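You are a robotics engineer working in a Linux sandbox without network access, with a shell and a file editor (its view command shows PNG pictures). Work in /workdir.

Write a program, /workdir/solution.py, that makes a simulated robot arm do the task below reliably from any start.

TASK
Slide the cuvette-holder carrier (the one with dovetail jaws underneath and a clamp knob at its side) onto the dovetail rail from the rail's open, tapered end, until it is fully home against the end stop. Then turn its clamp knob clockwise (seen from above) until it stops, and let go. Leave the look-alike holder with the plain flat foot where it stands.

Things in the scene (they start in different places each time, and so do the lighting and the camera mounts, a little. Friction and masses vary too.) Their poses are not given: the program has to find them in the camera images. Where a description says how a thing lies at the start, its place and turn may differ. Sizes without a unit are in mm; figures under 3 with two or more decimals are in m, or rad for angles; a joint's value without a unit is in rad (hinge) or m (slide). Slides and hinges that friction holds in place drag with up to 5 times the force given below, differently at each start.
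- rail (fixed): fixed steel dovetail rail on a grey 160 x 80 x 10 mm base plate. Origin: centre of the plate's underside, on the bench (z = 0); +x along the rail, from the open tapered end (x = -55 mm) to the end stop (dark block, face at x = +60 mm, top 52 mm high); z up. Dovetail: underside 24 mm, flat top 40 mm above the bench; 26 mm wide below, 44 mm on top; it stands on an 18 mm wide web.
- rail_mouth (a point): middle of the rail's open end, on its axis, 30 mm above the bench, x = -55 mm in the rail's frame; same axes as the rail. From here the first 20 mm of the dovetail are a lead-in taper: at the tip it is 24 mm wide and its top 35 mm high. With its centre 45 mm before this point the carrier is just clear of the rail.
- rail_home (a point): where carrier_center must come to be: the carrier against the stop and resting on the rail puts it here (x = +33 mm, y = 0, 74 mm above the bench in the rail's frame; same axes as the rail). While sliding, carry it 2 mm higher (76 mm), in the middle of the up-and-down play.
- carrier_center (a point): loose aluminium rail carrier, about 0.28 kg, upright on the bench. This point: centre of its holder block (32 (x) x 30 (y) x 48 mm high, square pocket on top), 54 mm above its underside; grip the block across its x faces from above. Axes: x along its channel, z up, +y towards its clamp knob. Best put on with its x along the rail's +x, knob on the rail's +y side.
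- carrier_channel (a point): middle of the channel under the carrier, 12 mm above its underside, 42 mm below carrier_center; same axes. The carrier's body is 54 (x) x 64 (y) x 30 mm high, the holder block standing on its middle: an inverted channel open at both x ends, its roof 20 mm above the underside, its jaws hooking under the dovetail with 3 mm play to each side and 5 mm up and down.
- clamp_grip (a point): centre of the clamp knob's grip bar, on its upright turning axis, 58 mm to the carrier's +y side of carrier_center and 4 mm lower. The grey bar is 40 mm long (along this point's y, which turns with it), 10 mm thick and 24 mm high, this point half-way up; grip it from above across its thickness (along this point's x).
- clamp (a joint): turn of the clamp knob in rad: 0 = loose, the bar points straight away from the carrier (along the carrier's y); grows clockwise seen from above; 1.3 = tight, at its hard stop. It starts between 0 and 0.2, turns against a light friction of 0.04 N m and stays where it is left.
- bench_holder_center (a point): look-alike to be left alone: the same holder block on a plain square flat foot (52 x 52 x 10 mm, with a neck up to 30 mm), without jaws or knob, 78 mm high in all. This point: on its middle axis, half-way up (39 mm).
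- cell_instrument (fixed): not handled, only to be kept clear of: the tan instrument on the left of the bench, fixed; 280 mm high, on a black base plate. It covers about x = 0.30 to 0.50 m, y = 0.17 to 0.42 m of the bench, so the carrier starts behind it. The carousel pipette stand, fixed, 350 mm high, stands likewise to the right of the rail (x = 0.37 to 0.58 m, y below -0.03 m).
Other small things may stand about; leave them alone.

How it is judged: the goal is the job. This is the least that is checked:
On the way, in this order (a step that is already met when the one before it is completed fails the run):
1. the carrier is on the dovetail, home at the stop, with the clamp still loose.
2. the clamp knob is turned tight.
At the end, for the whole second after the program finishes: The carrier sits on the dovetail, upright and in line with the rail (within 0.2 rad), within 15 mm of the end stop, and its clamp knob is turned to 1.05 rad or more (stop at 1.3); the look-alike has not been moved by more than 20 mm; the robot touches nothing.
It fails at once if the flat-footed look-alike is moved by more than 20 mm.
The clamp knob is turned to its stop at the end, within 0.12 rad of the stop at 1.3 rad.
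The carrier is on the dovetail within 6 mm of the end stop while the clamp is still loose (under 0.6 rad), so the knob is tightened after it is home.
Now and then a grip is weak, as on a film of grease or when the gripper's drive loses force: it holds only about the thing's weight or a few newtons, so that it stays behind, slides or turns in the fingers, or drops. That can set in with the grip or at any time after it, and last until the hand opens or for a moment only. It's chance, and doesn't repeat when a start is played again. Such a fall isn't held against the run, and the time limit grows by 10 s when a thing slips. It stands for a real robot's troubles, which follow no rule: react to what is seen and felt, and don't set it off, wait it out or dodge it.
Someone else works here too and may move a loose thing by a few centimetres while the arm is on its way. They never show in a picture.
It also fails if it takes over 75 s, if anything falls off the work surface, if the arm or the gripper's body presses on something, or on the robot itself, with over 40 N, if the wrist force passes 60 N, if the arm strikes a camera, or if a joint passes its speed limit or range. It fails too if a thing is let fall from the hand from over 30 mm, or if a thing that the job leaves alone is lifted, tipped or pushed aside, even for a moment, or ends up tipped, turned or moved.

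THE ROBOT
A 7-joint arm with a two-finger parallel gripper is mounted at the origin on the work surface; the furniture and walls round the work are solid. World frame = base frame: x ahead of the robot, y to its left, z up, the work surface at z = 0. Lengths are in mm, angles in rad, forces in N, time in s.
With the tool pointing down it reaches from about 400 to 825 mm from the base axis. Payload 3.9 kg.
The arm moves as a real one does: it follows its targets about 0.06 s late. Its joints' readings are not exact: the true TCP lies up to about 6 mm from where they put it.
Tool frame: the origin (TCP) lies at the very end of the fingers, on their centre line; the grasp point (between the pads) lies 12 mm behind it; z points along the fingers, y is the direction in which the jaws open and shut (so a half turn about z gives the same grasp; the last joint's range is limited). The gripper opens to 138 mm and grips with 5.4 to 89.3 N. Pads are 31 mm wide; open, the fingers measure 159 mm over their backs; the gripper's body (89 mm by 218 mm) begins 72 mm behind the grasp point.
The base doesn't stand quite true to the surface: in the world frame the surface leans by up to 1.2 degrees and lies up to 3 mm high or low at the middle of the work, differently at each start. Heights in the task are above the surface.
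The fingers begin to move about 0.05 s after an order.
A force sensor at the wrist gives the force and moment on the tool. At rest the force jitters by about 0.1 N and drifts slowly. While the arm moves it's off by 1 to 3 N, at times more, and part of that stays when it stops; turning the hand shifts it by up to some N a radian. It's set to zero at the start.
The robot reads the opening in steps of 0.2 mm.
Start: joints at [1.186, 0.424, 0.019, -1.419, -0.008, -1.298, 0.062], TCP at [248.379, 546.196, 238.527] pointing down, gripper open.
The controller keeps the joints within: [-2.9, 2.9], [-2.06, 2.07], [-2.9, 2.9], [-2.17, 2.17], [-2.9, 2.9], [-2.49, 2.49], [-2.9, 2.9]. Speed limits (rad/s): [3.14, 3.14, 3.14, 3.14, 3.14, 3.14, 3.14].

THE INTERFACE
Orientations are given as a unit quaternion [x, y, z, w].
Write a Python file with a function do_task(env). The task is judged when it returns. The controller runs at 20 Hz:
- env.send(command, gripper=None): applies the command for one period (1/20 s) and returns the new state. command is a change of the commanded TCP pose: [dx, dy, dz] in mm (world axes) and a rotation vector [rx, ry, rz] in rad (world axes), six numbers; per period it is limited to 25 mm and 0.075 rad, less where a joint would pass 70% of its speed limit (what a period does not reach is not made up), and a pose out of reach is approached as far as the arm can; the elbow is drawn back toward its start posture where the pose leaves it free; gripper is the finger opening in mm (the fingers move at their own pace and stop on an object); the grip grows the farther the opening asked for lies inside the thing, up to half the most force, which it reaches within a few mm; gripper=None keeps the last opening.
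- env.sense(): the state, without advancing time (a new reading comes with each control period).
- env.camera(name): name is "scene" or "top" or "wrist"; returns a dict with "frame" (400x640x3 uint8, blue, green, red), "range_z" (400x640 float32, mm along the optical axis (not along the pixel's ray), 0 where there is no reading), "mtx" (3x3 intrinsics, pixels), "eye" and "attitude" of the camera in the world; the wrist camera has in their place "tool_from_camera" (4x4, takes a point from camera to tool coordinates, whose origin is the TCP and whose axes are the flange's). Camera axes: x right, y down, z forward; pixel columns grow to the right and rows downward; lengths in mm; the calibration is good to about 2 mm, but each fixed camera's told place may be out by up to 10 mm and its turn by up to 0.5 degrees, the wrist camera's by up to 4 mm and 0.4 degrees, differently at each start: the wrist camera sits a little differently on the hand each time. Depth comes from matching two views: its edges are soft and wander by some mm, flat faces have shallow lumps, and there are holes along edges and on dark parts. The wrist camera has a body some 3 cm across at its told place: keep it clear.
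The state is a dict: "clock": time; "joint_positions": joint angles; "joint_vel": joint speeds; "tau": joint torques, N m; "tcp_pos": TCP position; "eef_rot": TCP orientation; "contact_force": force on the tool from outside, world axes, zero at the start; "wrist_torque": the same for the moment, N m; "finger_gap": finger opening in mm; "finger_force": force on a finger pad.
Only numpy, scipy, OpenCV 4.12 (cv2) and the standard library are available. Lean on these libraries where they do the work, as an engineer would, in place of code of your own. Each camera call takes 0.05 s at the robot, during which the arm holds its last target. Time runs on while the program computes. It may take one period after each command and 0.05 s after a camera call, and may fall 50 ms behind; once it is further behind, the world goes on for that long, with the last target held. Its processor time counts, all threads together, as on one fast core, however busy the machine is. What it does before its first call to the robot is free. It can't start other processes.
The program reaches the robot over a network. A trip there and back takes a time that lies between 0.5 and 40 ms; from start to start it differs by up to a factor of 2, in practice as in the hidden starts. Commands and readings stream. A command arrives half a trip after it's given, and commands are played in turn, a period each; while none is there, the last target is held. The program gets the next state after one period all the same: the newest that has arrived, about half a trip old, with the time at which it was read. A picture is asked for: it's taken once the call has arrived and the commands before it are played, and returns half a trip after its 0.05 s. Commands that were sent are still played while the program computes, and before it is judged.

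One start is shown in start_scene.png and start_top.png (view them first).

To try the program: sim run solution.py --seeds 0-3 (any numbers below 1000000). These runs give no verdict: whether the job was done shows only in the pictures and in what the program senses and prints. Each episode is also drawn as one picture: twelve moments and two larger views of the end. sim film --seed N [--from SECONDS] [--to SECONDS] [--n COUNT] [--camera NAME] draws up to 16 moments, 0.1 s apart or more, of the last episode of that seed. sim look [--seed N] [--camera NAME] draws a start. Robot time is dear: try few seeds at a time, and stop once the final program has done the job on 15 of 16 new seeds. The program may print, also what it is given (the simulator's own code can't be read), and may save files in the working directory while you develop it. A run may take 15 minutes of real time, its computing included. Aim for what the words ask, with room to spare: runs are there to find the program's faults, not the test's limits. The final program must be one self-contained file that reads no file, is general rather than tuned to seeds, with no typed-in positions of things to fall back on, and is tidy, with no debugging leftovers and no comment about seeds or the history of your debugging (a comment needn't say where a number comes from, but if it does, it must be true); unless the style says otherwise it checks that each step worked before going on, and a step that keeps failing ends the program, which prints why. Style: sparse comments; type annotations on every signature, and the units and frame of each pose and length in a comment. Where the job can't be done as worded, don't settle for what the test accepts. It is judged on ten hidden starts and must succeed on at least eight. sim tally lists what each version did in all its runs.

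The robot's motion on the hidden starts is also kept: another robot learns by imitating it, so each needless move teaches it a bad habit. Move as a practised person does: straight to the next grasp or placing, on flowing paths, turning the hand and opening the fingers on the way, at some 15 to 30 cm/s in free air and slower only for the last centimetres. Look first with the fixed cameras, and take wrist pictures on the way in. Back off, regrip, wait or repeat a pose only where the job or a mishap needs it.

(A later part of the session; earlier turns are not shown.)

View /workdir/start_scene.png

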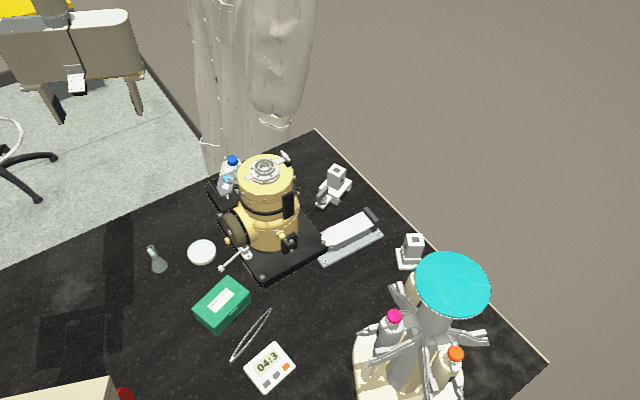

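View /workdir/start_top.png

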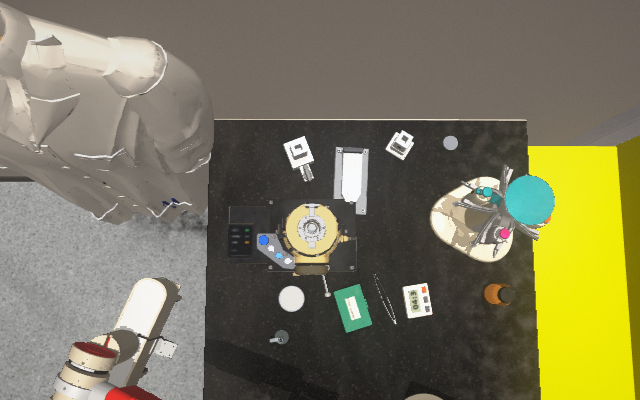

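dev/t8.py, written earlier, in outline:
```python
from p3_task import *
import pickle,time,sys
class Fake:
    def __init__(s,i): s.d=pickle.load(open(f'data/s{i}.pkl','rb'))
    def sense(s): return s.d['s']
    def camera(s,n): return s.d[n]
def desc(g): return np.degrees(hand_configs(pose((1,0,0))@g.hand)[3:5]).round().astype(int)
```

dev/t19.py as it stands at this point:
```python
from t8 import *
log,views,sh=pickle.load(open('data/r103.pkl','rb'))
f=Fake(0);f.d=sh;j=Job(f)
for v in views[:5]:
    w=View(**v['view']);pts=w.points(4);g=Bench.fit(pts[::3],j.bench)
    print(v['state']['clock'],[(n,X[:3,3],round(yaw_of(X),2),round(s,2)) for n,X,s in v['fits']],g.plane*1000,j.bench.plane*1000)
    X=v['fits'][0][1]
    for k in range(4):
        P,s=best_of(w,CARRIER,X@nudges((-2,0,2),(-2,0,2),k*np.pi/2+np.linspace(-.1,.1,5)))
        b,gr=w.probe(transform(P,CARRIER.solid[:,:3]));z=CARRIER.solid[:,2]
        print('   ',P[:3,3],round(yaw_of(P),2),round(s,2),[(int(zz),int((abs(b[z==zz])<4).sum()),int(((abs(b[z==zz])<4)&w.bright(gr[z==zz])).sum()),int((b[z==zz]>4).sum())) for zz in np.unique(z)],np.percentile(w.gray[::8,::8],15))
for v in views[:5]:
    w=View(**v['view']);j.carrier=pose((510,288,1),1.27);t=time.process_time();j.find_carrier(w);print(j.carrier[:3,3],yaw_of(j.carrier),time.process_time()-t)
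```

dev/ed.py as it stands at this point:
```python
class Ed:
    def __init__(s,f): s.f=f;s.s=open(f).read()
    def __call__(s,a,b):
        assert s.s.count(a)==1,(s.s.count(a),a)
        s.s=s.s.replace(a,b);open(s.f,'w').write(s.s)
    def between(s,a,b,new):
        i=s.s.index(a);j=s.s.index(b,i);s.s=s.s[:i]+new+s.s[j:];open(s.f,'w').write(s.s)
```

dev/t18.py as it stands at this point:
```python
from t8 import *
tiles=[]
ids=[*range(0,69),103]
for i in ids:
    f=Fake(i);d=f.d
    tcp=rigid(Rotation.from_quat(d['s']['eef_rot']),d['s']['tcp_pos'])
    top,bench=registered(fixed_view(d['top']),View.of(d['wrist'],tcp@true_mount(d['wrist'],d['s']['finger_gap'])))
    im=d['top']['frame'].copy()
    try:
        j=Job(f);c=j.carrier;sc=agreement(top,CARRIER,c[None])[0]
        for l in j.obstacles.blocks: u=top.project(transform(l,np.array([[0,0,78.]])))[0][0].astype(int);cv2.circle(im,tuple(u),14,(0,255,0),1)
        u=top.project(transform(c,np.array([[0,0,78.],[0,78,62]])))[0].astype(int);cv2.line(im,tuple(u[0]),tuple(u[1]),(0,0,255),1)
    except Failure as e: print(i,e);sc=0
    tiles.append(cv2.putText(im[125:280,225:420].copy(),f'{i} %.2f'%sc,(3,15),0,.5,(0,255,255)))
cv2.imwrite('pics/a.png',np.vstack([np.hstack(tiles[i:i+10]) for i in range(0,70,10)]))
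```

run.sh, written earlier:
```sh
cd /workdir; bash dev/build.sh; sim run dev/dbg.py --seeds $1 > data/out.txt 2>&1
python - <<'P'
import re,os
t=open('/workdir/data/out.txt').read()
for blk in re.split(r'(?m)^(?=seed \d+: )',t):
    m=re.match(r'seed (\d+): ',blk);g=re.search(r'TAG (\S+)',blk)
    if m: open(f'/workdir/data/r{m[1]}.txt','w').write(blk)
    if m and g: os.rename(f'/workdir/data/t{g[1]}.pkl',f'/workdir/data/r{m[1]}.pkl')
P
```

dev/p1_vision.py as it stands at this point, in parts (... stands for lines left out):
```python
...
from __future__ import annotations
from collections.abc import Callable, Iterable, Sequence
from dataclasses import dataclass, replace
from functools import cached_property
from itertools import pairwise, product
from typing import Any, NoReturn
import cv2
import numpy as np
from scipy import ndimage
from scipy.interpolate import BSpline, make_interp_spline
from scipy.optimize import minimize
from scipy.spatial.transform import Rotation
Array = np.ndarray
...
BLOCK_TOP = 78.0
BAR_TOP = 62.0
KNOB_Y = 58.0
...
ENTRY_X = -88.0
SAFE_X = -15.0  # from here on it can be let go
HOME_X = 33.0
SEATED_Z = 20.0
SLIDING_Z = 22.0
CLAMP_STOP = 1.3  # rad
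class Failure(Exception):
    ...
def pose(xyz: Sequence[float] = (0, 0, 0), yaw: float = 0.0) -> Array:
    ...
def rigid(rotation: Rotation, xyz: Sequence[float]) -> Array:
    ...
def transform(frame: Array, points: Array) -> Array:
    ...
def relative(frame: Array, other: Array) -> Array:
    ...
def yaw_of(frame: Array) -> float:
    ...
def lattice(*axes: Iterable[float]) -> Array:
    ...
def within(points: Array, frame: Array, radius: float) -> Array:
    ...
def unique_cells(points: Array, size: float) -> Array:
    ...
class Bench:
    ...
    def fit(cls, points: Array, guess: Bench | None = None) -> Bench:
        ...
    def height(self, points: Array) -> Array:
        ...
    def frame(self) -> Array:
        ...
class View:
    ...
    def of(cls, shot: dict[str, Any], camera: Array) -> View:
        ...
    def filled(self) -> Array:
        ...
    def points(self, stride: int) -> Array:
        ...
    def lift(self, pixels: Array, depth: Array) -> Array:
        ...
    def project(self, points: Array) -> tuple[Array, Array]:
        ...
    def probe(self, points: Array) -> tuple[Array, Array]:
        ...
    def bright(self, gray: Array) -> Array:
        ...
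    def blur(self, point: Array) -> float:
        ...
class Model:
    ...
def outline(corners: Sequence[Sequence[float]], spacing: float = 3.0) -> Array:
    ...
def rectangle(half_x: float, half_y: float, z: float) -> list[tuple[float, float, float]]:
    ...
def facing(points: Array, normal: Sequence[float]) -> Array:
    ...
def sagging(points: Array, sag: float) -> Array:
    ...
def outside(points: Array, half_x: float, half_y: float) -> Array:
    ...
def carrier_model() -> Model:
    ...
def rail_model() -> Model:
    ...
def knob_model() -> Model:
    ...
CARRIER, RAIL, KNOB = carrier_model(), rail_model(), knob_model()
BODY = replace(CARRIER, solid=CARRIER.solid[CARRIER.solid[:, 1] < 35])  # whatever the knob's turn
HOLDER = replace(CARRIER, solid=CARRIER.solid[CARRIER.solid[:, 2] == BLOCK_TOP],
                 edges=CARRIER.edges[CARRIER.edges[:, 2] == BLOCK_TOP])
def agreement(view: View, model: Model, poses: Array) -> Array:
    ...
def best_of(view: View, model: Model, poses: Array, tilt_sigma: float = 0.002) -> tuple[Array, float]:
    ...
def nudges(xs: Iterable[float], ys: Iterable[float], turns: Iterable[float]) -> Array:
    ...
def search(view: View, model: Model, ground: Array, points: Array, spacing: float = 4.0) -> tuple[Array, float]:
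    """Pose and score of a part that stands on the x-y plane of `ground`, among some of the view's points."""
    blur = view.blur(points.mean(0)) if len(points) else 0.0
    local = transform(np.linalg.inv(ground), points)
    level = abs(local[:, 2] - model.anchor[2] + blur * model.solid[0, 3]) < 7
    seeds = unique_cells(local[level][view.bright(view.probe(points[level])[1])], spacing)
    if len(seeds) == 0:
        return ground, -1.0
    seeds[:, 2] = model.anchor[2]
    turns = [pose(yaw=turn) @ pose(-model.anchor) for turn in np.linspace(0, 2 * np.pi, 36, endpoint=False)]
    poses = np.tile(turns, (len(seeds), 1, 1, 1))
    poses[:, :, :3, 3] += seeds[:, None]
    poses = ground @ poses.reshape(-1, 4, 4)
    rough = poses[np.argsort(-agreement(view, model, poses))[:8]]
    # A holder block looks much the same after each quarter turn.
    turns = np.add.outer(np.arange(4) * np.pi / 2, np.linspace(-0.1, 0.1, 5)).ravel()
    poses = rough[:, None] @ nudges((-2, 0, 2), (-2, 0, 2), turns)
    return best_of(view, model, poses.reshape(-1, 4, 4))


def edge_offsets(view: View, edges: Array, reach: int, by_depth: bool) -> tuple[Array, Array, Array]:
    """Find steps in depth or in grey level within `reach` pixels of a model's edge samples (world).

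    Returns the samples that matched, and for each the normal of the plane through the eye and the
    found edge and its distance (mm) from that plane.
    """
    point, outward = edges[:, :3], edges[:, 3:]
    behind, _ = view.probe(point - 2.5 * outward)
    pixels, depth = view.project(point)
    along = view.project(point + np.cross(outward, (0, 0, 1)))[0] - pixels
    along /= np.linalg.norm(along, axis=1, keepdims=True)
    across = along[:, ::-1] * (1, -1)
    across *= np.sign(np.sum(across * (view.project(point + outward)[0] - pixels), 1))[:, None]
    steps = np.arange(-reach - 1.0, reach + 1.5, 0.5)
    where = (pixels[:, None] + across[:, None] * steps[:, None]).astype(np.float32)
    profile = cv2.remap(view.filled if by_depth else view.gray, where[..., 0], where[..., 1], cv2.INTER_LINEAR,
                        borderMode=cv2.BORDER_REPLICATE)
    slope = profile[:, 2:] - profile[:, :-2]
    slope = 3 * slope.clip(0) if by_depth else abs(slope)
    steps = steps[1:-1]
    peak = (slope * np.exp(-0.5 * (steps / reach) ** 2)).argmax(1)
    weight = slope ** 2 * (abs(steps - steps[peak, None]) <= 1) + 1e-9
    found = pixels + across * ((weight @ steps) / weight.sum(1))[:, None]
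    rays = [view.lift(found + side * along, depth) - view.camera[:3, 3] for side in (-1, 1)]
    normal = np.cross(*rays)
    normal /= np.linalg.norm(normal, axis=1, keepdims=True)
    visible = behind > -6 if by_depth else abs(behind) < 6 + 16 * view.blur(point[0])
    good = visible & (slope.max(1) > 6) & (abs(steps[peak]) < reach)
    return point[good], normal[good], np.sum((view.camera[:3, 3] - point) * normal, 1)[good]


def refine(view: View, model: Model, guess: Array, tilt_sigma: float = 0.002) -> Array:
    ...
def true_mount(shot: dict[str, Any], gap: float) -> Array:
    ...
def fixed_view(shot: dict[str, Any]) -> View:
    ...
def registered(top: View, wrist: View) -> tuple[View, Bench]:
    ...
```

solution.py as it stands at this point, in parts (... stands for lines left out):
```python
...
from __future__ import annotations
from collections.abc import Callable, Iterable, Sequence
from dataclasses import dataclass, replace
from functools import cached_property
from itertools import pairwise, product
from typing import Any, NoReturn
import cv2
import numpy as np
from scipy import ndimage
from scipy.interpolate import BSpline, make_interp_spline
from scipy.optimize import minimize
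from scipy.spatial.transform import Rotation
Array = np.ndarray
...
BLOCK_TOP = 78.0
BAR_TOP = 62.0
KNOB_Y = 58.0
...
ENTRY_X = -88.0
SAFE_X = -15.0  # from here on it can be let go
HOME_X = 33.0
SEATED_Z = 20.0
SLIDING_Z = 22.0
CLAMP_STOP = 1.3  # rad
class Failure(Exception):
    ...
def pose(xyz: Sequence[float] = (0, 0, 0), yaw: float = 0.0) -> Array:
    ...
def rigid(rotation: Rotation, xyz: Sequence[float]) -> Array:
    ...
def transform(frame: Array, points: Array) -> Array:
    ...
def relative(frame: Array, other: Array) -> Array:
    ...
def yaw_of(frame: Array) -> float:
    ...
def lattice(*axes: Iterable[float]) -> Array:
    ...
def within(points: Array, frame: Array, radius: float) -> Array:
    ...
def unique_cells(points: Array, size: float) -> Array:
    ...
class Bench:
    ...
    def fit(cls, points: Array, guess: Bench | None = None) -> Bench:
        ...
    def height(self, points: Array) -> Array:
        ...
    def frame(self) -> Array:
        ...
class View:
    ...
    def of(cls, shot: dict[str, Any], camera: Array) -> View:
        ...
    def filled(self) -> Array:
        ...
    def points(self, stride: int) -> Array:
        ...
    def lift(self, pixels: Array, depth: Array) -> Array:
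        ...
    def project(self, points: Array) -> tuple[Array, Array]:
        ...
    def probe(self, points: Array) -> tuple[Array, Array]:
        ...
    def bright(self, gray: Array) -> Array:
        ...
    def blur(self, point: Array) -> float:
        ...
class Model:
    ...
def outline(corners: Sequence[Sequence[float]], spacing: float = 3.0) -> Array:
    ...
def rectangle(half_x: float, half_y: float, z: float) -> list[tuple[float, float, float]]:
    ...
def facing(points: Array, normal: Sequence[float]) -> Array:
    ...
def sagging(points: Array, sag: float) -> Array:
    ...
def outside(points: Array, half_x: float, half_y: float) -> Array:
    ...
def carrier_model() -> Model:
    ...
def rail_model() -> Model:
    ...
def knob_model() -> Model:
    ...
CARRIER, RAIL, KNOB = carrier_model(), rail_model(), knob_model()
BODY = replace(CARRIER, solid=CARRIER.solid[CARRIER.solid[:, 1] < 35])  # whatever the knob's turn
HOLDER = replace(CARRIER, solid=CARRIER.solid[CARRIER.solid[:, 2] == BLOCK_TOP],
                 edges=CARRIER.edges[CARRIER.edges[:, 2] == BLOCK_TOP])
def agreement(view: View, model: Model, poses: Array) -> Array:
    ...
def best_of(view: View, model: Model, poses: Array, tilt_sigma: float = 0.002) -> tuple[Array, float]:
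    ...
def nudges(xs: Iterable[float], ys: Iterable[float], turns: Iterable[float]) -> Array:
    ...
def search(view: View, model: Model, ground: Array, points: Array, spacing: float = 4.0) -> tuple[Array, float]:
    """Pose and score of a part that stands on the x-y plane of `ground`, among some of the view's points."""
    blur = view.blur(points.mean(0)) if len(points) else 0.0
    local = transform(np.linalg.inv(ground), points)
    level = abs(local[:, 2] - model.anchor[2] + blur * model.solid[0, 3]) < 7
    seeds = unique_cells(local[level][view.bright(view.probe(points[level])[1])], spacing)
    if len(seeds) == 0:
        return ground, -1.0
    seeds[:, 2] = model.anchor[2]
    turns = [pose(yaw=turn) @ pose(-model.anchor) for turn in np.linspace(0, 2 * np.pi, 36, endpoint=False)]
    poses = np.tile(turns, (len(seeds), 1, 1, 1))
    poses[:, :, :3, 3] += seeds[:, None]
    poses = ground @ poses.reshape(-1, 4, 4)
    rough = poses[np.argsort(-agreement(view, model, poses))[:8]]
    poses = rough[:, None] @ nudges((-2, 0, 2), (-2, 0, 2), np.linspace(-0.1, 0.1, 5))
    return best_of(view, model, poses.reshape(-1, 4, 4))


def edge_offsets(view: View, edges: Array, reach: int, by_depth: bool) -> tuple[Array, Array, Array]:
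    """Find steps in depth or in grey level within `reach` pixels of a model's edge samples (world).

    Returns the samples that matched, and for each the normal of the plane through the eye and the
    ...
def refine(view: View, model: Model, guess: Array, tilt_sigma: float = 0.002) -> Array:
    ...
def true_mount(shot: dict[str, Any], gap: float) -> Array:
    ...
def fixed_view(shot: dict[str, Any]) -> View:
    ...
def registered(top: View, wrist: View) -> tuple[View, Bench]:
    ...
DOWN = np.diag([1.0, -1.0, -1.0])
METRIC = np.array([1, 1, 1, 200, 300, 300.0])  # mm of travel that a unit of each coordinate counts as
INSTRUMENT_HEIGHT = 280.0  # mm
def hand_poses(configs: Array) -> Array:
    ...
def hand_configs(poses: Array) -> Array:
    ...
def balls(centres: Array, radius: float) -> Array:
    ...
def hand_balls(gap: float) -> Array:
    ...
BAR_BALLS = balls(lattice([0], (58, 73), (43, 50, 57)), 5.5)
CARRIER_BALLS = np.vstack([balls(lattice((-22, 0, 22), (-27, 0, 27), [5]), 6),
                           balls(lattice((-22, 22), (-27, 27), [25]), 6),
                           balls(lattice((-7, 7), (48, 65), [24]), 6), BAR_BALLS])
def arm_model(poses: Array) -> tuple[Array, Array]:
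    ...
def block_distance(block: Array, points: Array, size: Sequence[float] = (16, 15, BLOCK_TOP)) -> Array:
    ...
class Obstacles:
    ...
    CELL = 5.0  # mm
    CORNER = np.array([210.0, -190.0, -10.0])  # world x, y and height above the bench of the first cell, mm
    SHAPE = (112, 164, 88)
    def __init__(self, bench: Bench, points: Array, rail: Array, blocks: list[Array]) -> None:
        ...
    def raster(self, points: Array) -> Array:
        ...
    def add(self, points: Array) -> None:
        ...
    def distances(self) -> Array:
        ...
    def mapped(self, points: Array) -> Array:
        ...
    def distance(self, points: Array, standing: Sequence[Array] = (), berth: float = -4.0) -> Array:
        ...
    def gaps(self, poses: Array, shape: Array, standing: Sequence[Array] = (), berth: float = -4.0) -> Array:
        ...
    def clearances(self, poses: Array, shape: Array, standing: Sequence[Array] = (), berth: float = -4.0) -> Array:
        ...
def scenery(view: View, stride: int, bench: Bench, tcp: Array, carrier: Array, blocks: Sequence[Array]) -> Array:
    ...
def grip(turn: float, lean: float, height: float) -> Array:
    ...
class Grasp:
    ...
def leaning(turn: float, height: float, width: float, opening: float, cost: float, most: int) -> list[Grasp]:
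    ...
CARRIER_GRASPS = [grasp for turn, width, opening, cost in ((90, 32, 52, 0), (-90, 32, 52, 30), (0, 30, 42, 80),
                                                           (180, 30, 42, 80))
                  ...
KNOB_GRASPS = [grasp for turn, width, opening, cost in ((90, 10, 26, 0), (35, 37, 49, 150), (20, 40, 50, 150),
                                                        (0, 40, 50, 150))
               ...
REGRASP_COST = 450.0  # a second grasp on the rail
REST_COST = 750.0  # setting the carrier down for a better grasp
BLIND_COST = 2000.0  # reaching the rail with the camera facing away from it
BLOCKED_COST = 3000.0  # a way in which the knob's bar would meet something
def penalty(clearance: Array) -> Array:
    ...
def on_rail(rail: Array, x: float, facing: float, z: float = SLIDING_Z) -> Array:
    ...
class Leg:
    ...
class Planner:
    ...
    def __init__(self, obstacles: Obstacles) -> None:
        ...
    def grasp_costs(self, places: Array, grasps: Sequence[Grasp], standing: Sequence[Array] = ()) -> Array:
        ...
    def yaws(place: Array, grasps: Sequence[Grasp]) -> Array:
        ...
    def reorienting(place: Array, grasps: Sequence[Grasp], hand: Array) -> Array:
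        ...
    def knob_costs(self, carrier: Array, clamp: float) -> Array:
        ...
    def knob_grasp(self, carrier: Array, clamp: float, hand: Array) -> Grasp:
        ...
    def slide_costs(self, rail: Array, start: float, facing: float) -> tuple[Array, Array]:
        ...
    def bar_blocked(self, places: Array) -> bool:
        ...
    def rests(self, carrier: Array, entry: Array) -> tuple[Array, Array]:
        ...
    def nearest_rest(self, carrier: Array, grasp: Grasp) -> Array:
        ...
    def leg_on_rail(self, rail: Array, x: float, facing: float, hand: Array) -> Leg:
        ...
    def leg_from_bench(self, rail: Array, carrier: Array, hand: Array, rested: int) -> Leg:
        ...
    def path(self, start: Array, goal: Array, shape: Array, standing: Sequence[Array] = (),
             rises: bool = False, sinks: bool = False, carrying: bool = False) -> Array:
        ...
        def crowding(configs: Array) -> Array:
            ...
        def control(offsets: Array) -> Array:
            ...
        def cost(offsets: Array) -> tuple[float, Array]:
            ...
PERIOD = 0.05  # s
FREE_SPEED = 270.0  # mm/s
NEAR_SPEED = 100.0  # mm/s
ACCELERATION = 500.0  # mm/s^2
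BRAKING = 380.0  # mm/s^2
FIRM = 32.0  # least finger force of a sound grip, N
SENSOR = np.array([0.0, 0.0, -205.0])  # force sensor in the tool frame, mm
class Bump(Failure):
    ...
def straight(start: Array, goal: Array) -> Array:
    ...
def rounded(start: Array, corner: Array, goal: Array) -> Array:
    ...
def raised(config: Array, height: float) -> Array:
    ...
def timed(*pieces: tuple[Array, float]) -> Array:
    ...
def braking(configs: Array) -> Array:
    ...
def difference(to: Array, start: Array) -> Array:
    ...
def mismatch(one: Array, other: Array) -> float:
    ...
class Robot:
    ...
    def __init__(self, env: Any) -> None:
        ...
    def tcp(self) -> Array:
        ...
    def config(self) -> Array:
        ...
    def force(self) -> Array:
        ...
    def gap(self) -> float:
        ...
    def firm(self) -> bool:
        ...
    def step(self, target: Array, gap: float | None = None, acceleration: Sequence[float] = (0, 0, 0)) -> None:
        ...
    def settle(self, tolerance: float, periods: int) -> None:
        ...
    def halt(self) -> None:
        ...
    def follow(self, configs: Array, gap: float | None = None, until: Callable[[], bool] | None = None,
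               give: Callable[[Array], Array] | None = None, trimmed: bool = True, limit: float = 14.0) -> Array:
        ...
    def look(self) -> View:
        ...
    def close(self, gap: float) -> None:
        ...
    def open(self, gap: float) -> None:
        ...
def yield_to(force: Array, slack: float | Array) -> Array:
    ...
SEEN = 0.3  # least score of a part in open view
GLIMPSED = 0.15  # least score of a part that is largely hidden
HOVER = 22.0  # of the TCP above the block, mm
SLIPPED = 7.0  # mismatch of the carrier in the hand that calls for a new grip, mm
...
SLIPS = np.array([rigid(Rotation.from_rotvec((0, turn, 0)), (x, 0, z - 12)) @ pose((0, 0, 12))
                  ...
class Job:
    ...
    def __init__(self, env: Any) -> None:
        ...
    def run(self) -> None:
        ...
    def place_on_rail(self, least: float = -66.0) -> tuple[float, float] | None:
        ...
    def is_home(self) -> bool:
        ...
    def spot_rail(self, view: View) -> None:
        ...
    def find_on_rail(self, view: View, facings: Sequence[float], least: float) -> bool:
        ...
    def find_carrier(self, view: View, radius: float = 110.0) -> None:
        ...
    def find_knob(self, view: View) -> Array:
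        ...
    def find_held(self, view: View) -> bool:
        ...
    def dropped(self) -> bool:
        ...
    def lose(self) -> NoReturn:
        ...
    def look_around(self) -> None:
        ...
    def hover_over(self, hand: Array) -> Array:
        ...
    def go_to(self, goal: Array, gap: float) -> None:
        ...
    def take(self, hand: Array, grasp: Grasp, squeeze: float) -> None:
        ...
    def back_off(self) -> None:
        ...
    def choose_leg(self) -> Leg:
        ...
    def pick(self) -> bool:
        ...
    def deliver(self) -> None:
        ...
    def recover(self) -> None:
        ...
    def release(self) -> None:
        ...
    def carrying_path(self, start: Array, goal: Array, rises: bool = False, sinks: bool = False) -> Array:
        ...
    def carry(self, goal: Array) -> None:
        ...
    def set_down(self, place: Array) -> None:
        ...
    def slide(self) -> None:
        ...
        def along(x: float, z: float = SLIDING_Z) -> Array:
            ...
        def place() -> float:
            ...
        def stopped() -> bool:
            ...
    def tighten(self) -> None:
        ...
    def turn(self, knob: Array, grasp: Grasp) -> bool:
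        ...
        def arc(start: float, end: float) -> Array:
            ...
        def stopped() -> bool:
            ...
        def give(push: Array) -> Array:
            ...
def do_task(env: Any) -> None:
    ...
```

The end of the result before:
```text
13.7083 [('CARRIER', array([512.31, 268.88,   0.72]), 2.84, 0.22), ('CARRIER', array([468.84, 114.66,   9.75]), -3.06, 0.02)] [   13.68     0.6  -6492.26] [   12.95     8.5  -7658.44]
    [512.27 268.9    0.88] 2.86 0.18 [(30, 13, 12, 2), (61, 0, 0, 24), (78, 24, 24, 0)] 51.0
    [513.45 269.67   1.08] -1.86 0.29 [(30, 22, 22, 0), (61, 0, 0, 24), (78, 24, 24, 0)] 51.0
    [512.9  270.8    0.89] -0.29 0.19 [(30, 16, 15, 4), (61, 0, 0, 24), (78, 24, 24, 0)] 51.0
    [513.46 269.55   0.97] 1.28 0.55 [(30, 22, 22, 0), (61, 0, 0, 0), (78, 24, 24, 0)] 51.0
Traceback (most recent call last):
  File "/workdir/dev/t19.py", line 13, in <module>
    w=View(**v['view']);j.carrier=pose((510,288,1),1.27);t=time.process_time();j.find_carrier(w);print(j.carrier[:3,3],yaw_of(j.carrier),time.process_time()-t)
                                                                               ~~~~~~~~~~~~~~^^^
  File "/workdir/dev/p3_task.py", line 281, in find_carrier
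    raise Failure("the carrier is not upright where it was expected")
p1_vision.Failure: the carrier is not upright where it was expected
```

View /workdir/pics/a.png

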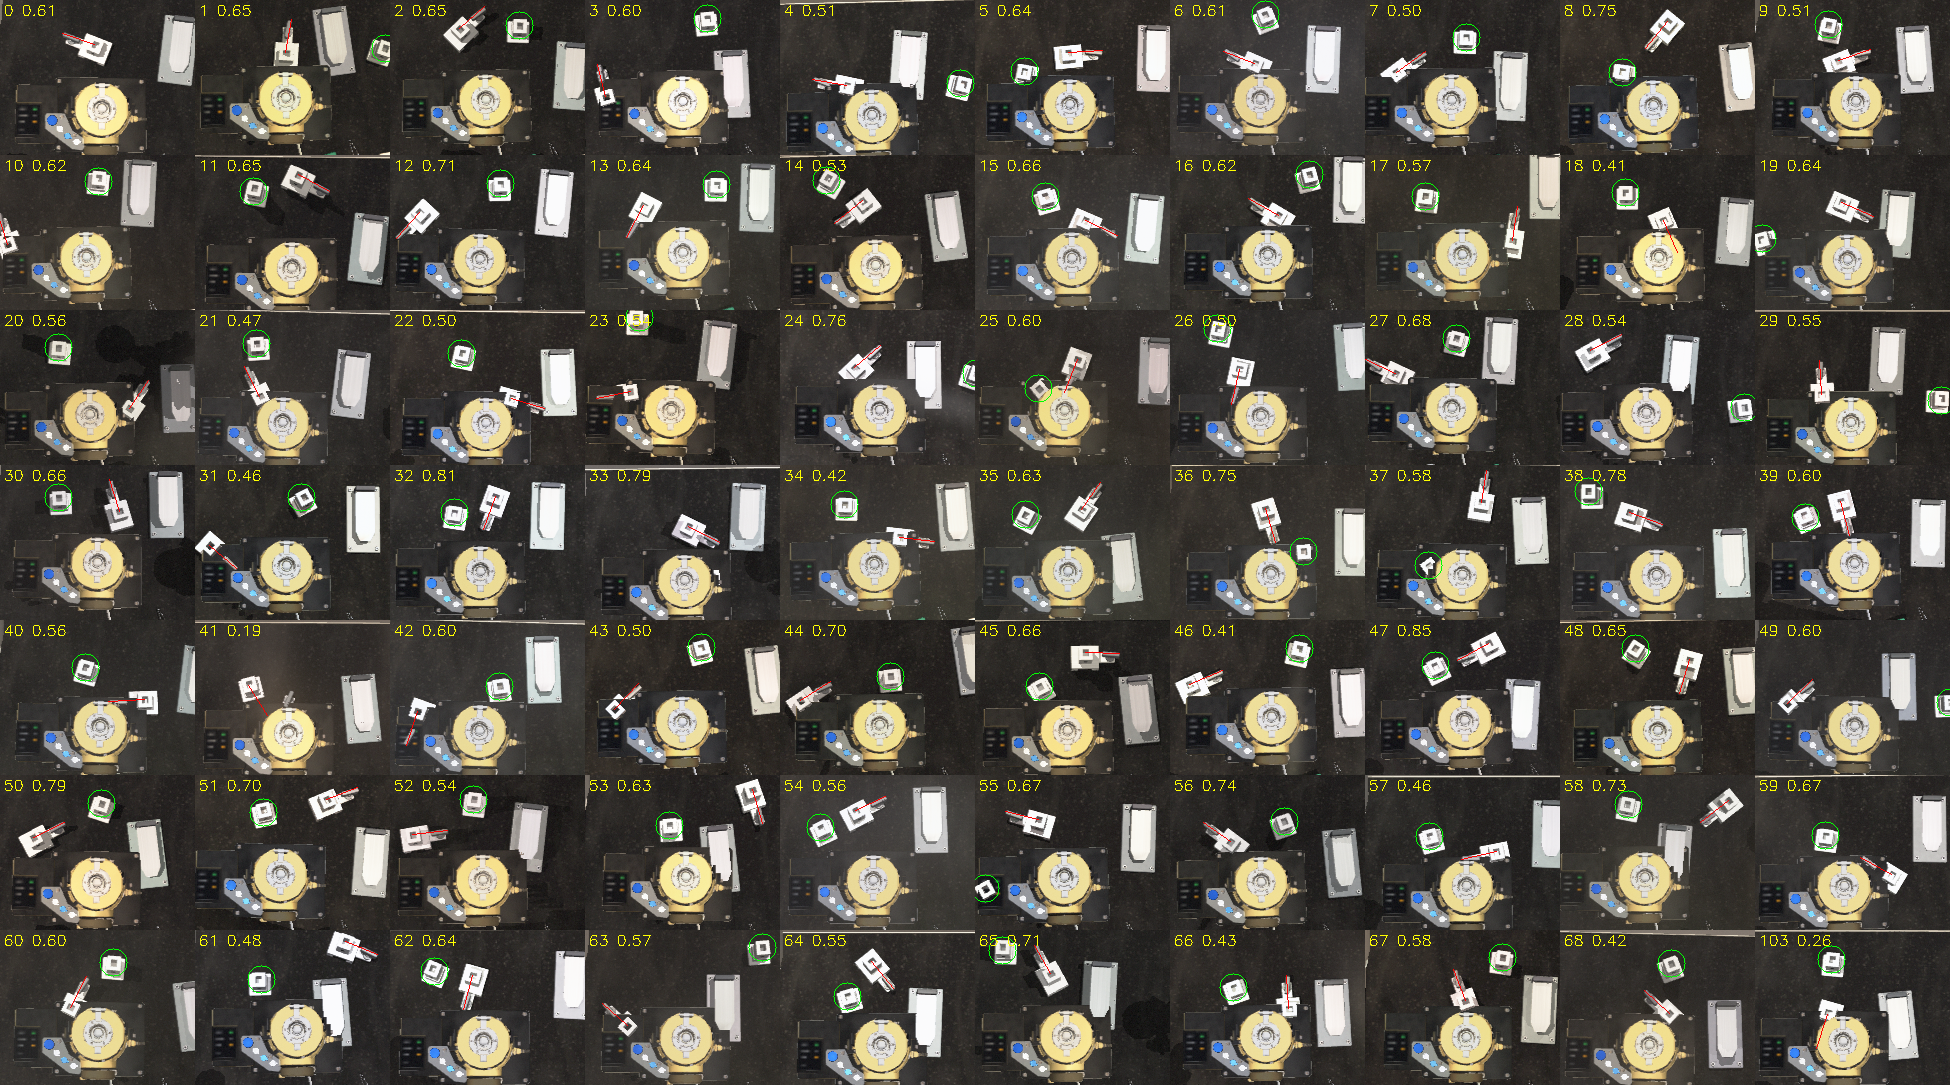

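```bash
cd /workdir; export OMP_NUM_THREADS=1; cat > dev/t19.py <<'E'
from t8 import *
import p1_vision
log,views,sh=pickle.load(open('data/r103.pkl','rb'))
f=Fake(0);f.d=sh;j=Job(f)
A=agreement
def ag(v,m,P):
    s=A(v,m,P);i=s.argmax();print('  ',len(P),P[i,:3,3],round(yaw_of(P[i]),2),s[i].round(2));return s
p1_vision.agreement=ag
for v in views[:3]:
    w=View(**v['view']);j.carrier=pose((510,288,1),1.27);t=time.process_time()
    try: j.find_carrier(w)
    except Failure as e: print(e)
    print(j.carrier[:3,3],yaw_of(j.carrier),time.process_time()-t)
E
python dev/t19.py
```

```text
   3960 [512.95 274.1    0.93] 2.62 0.59
   1440 [513.37 271.71   0.93] 2.62 0.59
   1 [511.01 274.28   1.14] 2.84 0.21
   1230 [424.91 123.01  18.87] -2.92 -0.1
   1 [425.18 119.02  18.98] -3.04 -0.1
the carrier is not upright where it was expected
[510. 288.   1.] 1.27 0.05062359999999999
   2916 [514.68 268.97   1.64] 2.62 0.51
   1440 [514.75 268.57   1.64] 1.3 0.55
   1 [515.41 269.51   1.71] 1.29 0.52
[515.41 269.51   1.71] 1.2897785903552166 0.02979240999999999
   3852 [517.26 270.     0.4 ] 2.62 0.58
   1440 [515.28 268.48   0.37] 2.62 0.59
   1 [512.77 270.29   0.33] 2.82 0.2
   1230 [472.57 123.68  19.53] -3.1 -0.39
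   1 [469.23 114.34   9.68] -3.04 0.04
the carrier is not upright where it was expected
[510. 288.   1.] 1.27 0.04884164999999996
```

```bash
cd /workdir/dev; export OMP_NUM_THREADS=1 OPENBLAS_NUM_THREADS=1; python - <<'E'
from ed import Ed
r=Ed('p1_vision.py')
r.between('''    # A holder block looks much''','def edge_offsets','''    poses = rough[:, None] @ nudges((-2, 0, 2), (-2, 0, 2), np.linspace(-0.1, 0.1, 5))
    found = best_of(view, model, poses.reshape(-1, 4, 4))
    # A holder block looks much the same after each quarter turn.
    turned = best_of(view, model, found[0] @ nudges([0], [0], np.arange(4) * np.pi / 2))
    return turned if turned[1] > found[1] + 0.05 else found


''')
E
cd ..; python dev/t19.py | grep -v '^  '; python dev/t18.py;  bash dev/run.sh 103,20,4; cat data/out.txt | cut -c1-200
```

View /workdir/pics/a.png

```text
[511.49 273.05   1.28] 1.2856243189226435 0.037257399999999996
[515.41 269.51   1.71] 1.2897785903552166 0.03272880999999994
[513.23 269.36   0.53] 1.2754969680978556 0.037836780000000014
seed 103: ran (31.92 s, 1.19 s of it while the program computed)
  peaks (forces smoothed over 0.04 s; joint_speed as a share of its limit): {'wrist_N': 9.59, 'joint_speed': 0.28}; upsets: ['carrier was moved 18 mm at 2.0 s']
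  printed:
       0.00- 0.00 choose_leg [-90  12] end 33 facing 3.1 rest [575.78  43.6 ] | carrier [509.46 288.5    1.38] yaw 1.271 tilt [-11.82 -10.1 ]
       0.00- 4.47 go_to 
       4.53- 4.53 find_carrier [511.42 272.78   0.96] yaw 1.279 tilt [-10.13  -6.79] rel [ 35.47 142.45  -0.33] yaw 1.181 tilt [3.76 1.09] score 0.16 0.50
       4.53- 4.53 choose_leg [-90  28] end 33 facing 3.1 rest [536.76  35.74] | carrier [511.42 272.78   0.96] yaw 1.279 tilt [-10.13  -6.79]
       4.53- 8.20 take [-90  28] gap 31.9 err [ 4.3  -8.51 -1.15] F [-0.14 -1.    3.34]
       8.83- 8.83 find_held True[-0.04 -3.92 -0.01  7.38 -1.88  7.6 ] score 0.61
       8.20-13.23 carry 
      13.23-13.88 set_down 
      13.88-13.88 choose_leg [-90 -12] end 33 facing 3.1 rest None | carrier [536.76  35.74  -0.41] yaw 2.850 tilt [-12.95  -8.49]
      13.88-16.78 go_to 
      16.85-16.85 find_carrier [535.21  32.37   0.7 ] yaw 2.850 tilt [-14.6    2.07] rel [ 35.63 -99.13   1.06] yaw 2.753 tilt [ 0.18 10.34] score 0.70 0.69
      16.85-18.05 take [-90 -12] gap 31.9 err [-0.45 -0.28 -0.45] F [ 0.51 -0.12 -1.63]
      18.67-18.67 find_held True[ 0.06  0.66 -0.02 -1.11  1.33  0.95] score 0.61
      18.05-21.52 carry 
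      21.63-21.63 find_held True[ 0.02  0.82 -0.21  9.79  0.03  0.43] score 0.63
      21.63-21.63 spot_rail [493.01 125.88   0.64] yaw 0.085 tilt [-14.39  -8.01] rel [-90.72   3.26  21.53] yaw -3.132 tilt [ -0.72 -11.94] score 0.63 0.69
      21.63-23.93 slide at [33.    0.97 19.88] F [-6.37 -0.48 -1.86]
      24.13-26.28 go_to 
      26.34-26.34 find_knob clamp 0.132 [32.46  1.91 20.04] yaw -3.135 tilt [0. 0.][-0.93  0.18 -0.48] score 1.00 0.84
      26.34-27.64 take [-90  12] gap 9.7 err [ 0.09 -1.2   0.15] F [-0.96 -0.01 -1.84]
      27.64-29.39 turn felt True F [-6.78 -2.19 -1.51] shift [3.26 0.48 0.89]
      30.56-30.56 find_knob clamp 1.313 [32.1   2.27 19.88] yaw 3.106 tilt [0. 0.][-0.39 -0.21 -0.4 ] score 0.94 0.82
    Done: carrier 0.9 mm from home, 0.04 rad off line, knob on the -y side at 1.31 rad
    TAG 332.4206 end 30.5583
seed 20: ran (47.67 s, 2.1 s of it while the program computed)
  peaks (forces smoothed over 0.04 s; joint_speed as a share of its limit): {'wrist_N': 22.5, 'joint_speed': 0.55}; upsets: ['carrier was moved 26 mm at 2.3 s']
  printed:
       0.00- 0.00 choose_leg [-90 -28] end 33 facing 0.0 rest None | carrier [464.55 167.     7.36] yaw -2.201 tilt [-8.96 17.92]
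       0.00- 4.28 go_to 
       4.34- 4.34 find_carrier [438.5  177.11   5.78] yaw -2.232 tilt [-20.69  15.64] rel [-52.93 130.93  -1.2 ] yaw -2.240 tilt [-10.39  -1.83] score 0.42 0.39
       4.34- 4.34 choose_leg [ 0 12] end 33 facing 0.0 rest None | carrier [438.5  177.11   5.78] yaw -2.232 tilt [-20.69  15.64]
       4.34- 4.34 choose_leg [ 0 12] end 33 facing 0.0 rest None | carrier [438.5  177.11   5.78] yaw -2.232 tilt [-20.69  15.64]
       4.34-10.14 go_to 
      10.21-10.21 find_carrier [435.95 179.73   5.7 ] yaw -2.195 tilt [-19.08   9.29] rel [-55.47 133.57  -1.22] yaw -2.203 tilt [-8.84 -8.19] score 0.61 0.32
      10.21-11.41 take [ 0 12] gap 29.8 err [ 0.09 -0.03 -0.26] F [-0.03 -1.59  1.28]
      11.66-11.86 set_down 
    11.9 s: the grip gave way at the lift
      11.86-11.86 choose_leg [ 0 12] end 33 facing 0.0 rest None | carrier [435.95 179.73   5.7 ] yaw -2.195 tilt [-19.08   9.29]
      11.86-15.29 go_to 
      15.35-15.35 find_carrier [436.98 180.88   6.26] yaw -2.203 tilt [-21.3    9.22] rel [-54.43 134.71  -0.64] yaw -2.211 tilt [-11.06  -8.24] score 0.66 0.35
      15.35-16.50 take [ 0 12] gap 29.8 err [-0.21 -0.13  0.19] F [ 0.13 -1.9  -0.65]
      17.07-17.07 find_held True[-0.62  0.07  0.93 -1.98  3.31 -2.94] score 0.54
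      16.50-19.92 carry 
      20.48-20.48 find_held True[-0.47  0.01  0.61 -2.42 -7.9   2.8 ] score 0.66
      20.48-20.48 spot_rail [486.13  41.58   8.2 ] yaw -0.000 tilt [-10.22  17.37] rel [-83.65   4.92  21.78] yaw 0.007 tilt [14.55 -0.85] score 0.66 0.58
    21.5 s: the carrier did not slide along the rail
      21.54-21.54 find_held True[-0.39  0.01  1.   -5.91  4.16 -5.31] score 0.66
      21.48-22.59 recover 
      22.66-22.66 find_held True[-0.52 -0.08  0.68 -6.11 -0.71  8.94] score 0.64
      22.66-23.68 carry 
      23.95-23.95 find_held True[-0.45 -0.03  0.64 -5.23 -5.93  1.28] score 0.65
      23.95-23.95 spot_rail [486.22  41.81   7.44] yaw 0.000 tilt [-10.57  16.89] rel [-88.85   0.35  22.62] yaw 0.008 tilt [6.86 1.08] score 0.65 0.59
    25.0 s: the carrier did not slide along the rail
      25.07-25.07 find_held True[-0.42 -0.01  0.91 -5.9   1.06  3.02] score 0.65
      25.00-26.12 recover 
      26.18-26.18 find_held True[-0.4   0.    0.78 -4.04  1.24  0.85] score 0.65
      28.57-29.37 set_down 
      26.12-29.37 recover 
      29.37-29.37 choose_leg [ 0 16] end -14 facing 0.0 rest None | carrier [318.06 -77.73  10.56] yaw 0.001 tilt [-8.7  18.33]
      29.37-32.09 go_to 
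      32.16-32.16 find_carrier [318.22 -77.45   6.43] yaw 0.009 tilt [-14.5   11.59] rel [-168.02 -119.22   -1.25] yaw 0.009 tilt [-3.93 -5.3 ] score 0.79 0.79
      32.16-33.36 take [ 0 16] gap 29.8 err [-0.05  0.11  0.14] F [ 0.63 -0.2   0.22]
      33.52-33.73 set_down 
    33.7 s: the grip gave way at the lift
      33.73-33.73 choose_leg [ 0 12] end -14 facing 0.0 rest None | carrier [318.22 -77.45   6.43] yaw 0.009 tilt [-14.5   11.59]
      33.73-35.49 go_to 
      35.56-35.56 find_carrier [317.9  -76.97   6.41] yaw 0.011 tilt [-13.36  11.92] rel [-168.34 -118.74   -1.26] yaw 0.010 tilt [-2.79 -4.98] score 0.88 0.88
      35.56-36.71 take [ 0 12] gap 29.8 err [ 0.07 -0.26  0.53] F [ 0.39 -0.54  1.1 ]
      37.31-37.31 find_held True[ -0.4   -0.15   0.32  -7.54 -17.51  14.59] score 0.60
      36.71-43.66 carry 
      44.17-44.17 find_held True[-0.39  0.01  0.3  -2.91  3.8   4.18] score 0.66
      44.17-44.17 spot_rail [486.2   41.71   7.53] yaw -0.000 tilt [-10.83  16.77] rel [-87.26   0.88  22.05] yaw -0.004 tilt [-4.99 -3.08] score 0.66 0.59
    45.2 s: the carrier did not slide along the rail
      45.24-45.24 find_held True[-0.42 -0.11  0.53 -7.96 -1.82  7.02] score 0.63
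      45.17-46.24 recover 
      46.31-46.31 find_held True[ -0.34  -0.05   0.36  -6.55 -11.35   6.6 ] score 0.64
    46.3 s: no free place on the bench to set the carrier down
      46.37-46.37 find_held True[-0.43  0.02  0.46 -3.8   2.62  0.87] score 0.66
    46.4 s: no free place on the bench to set the carrier down
    Giving up: too many attempts
    TAG 350.2253 end 46.3667
seed 4: ran (36.73 s, 1.5 s of it while the program computed)
  peaks (forces smoothed over 0.04 s; joint_speed as a share of its limit): {'wrist_N': 13.0, 'joint_speed': 0.56}
  printed:
       0.00- 0.00 choose_leg [ 0 16] end 33 facing 3.1 rest [591.78 321.75] | carrier [508.91 306.88   1.15] yaw -0.237 tilt [14.8   3.44]
       0.00- 4.35 go_to 
       4.42- 4.42 find_carrier [512.36 306.12   2.41] yaw -0.235 tilt [7.51 0.19] rel [-65.9  133.11   0.99] yaw -0.115 tilt [-6.79 -2.41] score 0.70 0.70
       4.42- 5.62 take [ 0 16] gap 29.8 err [ 0.35 -0.81 -0.87] F [1.02 0.56 2.35]
       6.39- 6.39 find_held True[ 1.15 -0.08 -0.81 -3.92 -3.26  6.66] score 0.60
       5.62- 8.74 carry 
       8.74- 9.59 set_down 
       9.59- 9.59 choose_leg [  0 -20] end -14 facing 3.1 rest None | carrier [591.78 321.75  -0.12] yaw -1.285 tilt [14.3   3.69]
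       9.59-13.07 go_to 
      13.13-13.13 find_carrier [593.62 319.93   2.66] yaw -1.272 tilt [ 5.32 -1.16] rel [ 13.1  156.55   2.45] yaw -1.152 tilt [-8.82 -4.01] score 0.78 0.78
      13.13-14.28 take [  0 -20] gap 29.8 err [ 0.03 -0.28 -0.55] F [0.3  1.26 1.27]
      14.91-14.91 find_held True[ 0.01 -0.04 -0.18 -4.54  2.3   0.67] score 0.54
      14.28-19.71 carry 
      20.98-20.98 find_held True[-0.13 -0.04 -0.45  1.58  1.3  -7.62] score 0.43
      20.98-20.98 spot_rail [561.82 166.07   0.94] yaw -0.120 tilt [14.55  1.77] rel [-88.76   3.36  22.75] yaw -3.134 tilt [ 2.14 -1.97] score 0.43 0.00
      20.98-22.32 slide at [-14.49  -0.78  21.4 ] F [1.08 1.41 2.89]
      22.48-22.48 choose_leg [-90 -16] end 33 facing 3.1 rest None | carrier [547.72 167.85  21.15] yaw 3.021 tilt [14.55  1.77]
      22.48-25.79 go_to 
      25.86-25.86 find_carrier [550.05 166.96  23.02] yaw 3.015 tilt [12.58  8.49] rel [-12.1   -0.61  21.91] yaw 3.135 tilt [-2.76  6.44] score 0.84
      25.86-27.06 take [-90 -16] gap 31.9 err [-0.15  0.36 -0.5 ] F [-0.2   0.45  2.06]
      27.12-27.12 find_held True[-0.13 -1.05 -0.15 -4.87  3.21 -0.25] score 0.60
      27.12-28.57 slide at [33.    0.63 21.99] F [-6.23 -1.23 11.61]
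      28.77-31.01 go_to 
      31.07-31.07 find_knob clamp 0.163 [33.67  2.2  21.56] yaw -3.133 tilt [-0. -0.][ 0.14  1.95 -0.  ] score 1.00 0.95
      31.07-32.37 take [-90  -8] gap 9.9 err [ 0.17 -0.92  0.03] F [-0.12  0.31  0.89]
      32.37-34.17 turn felt True F [-4.57 -1.44  4.7 ] shift [3.36 2.1  0.59]
      35.43-35.43 find_knob clamp 1.300 [32.83  0.22 21.99] yaw 3.096 tilt [-0. -0.][-0.06 -0.16  0.44] score 0.91 0.78
    Done: carrier 0.2 mm from home, 0.05 rad off line, knob on the -y side at 1.30 rad
    TAG 377.0898 end 35.4333
seed 4 drawn, picture: /workdir/pics/film_104_4.png
seed 20 drawn, picture: /workdir/pics/film_104_20.png
seed 103 drawn, picture: /workdir/pics/film_104_103.png
3 run
```

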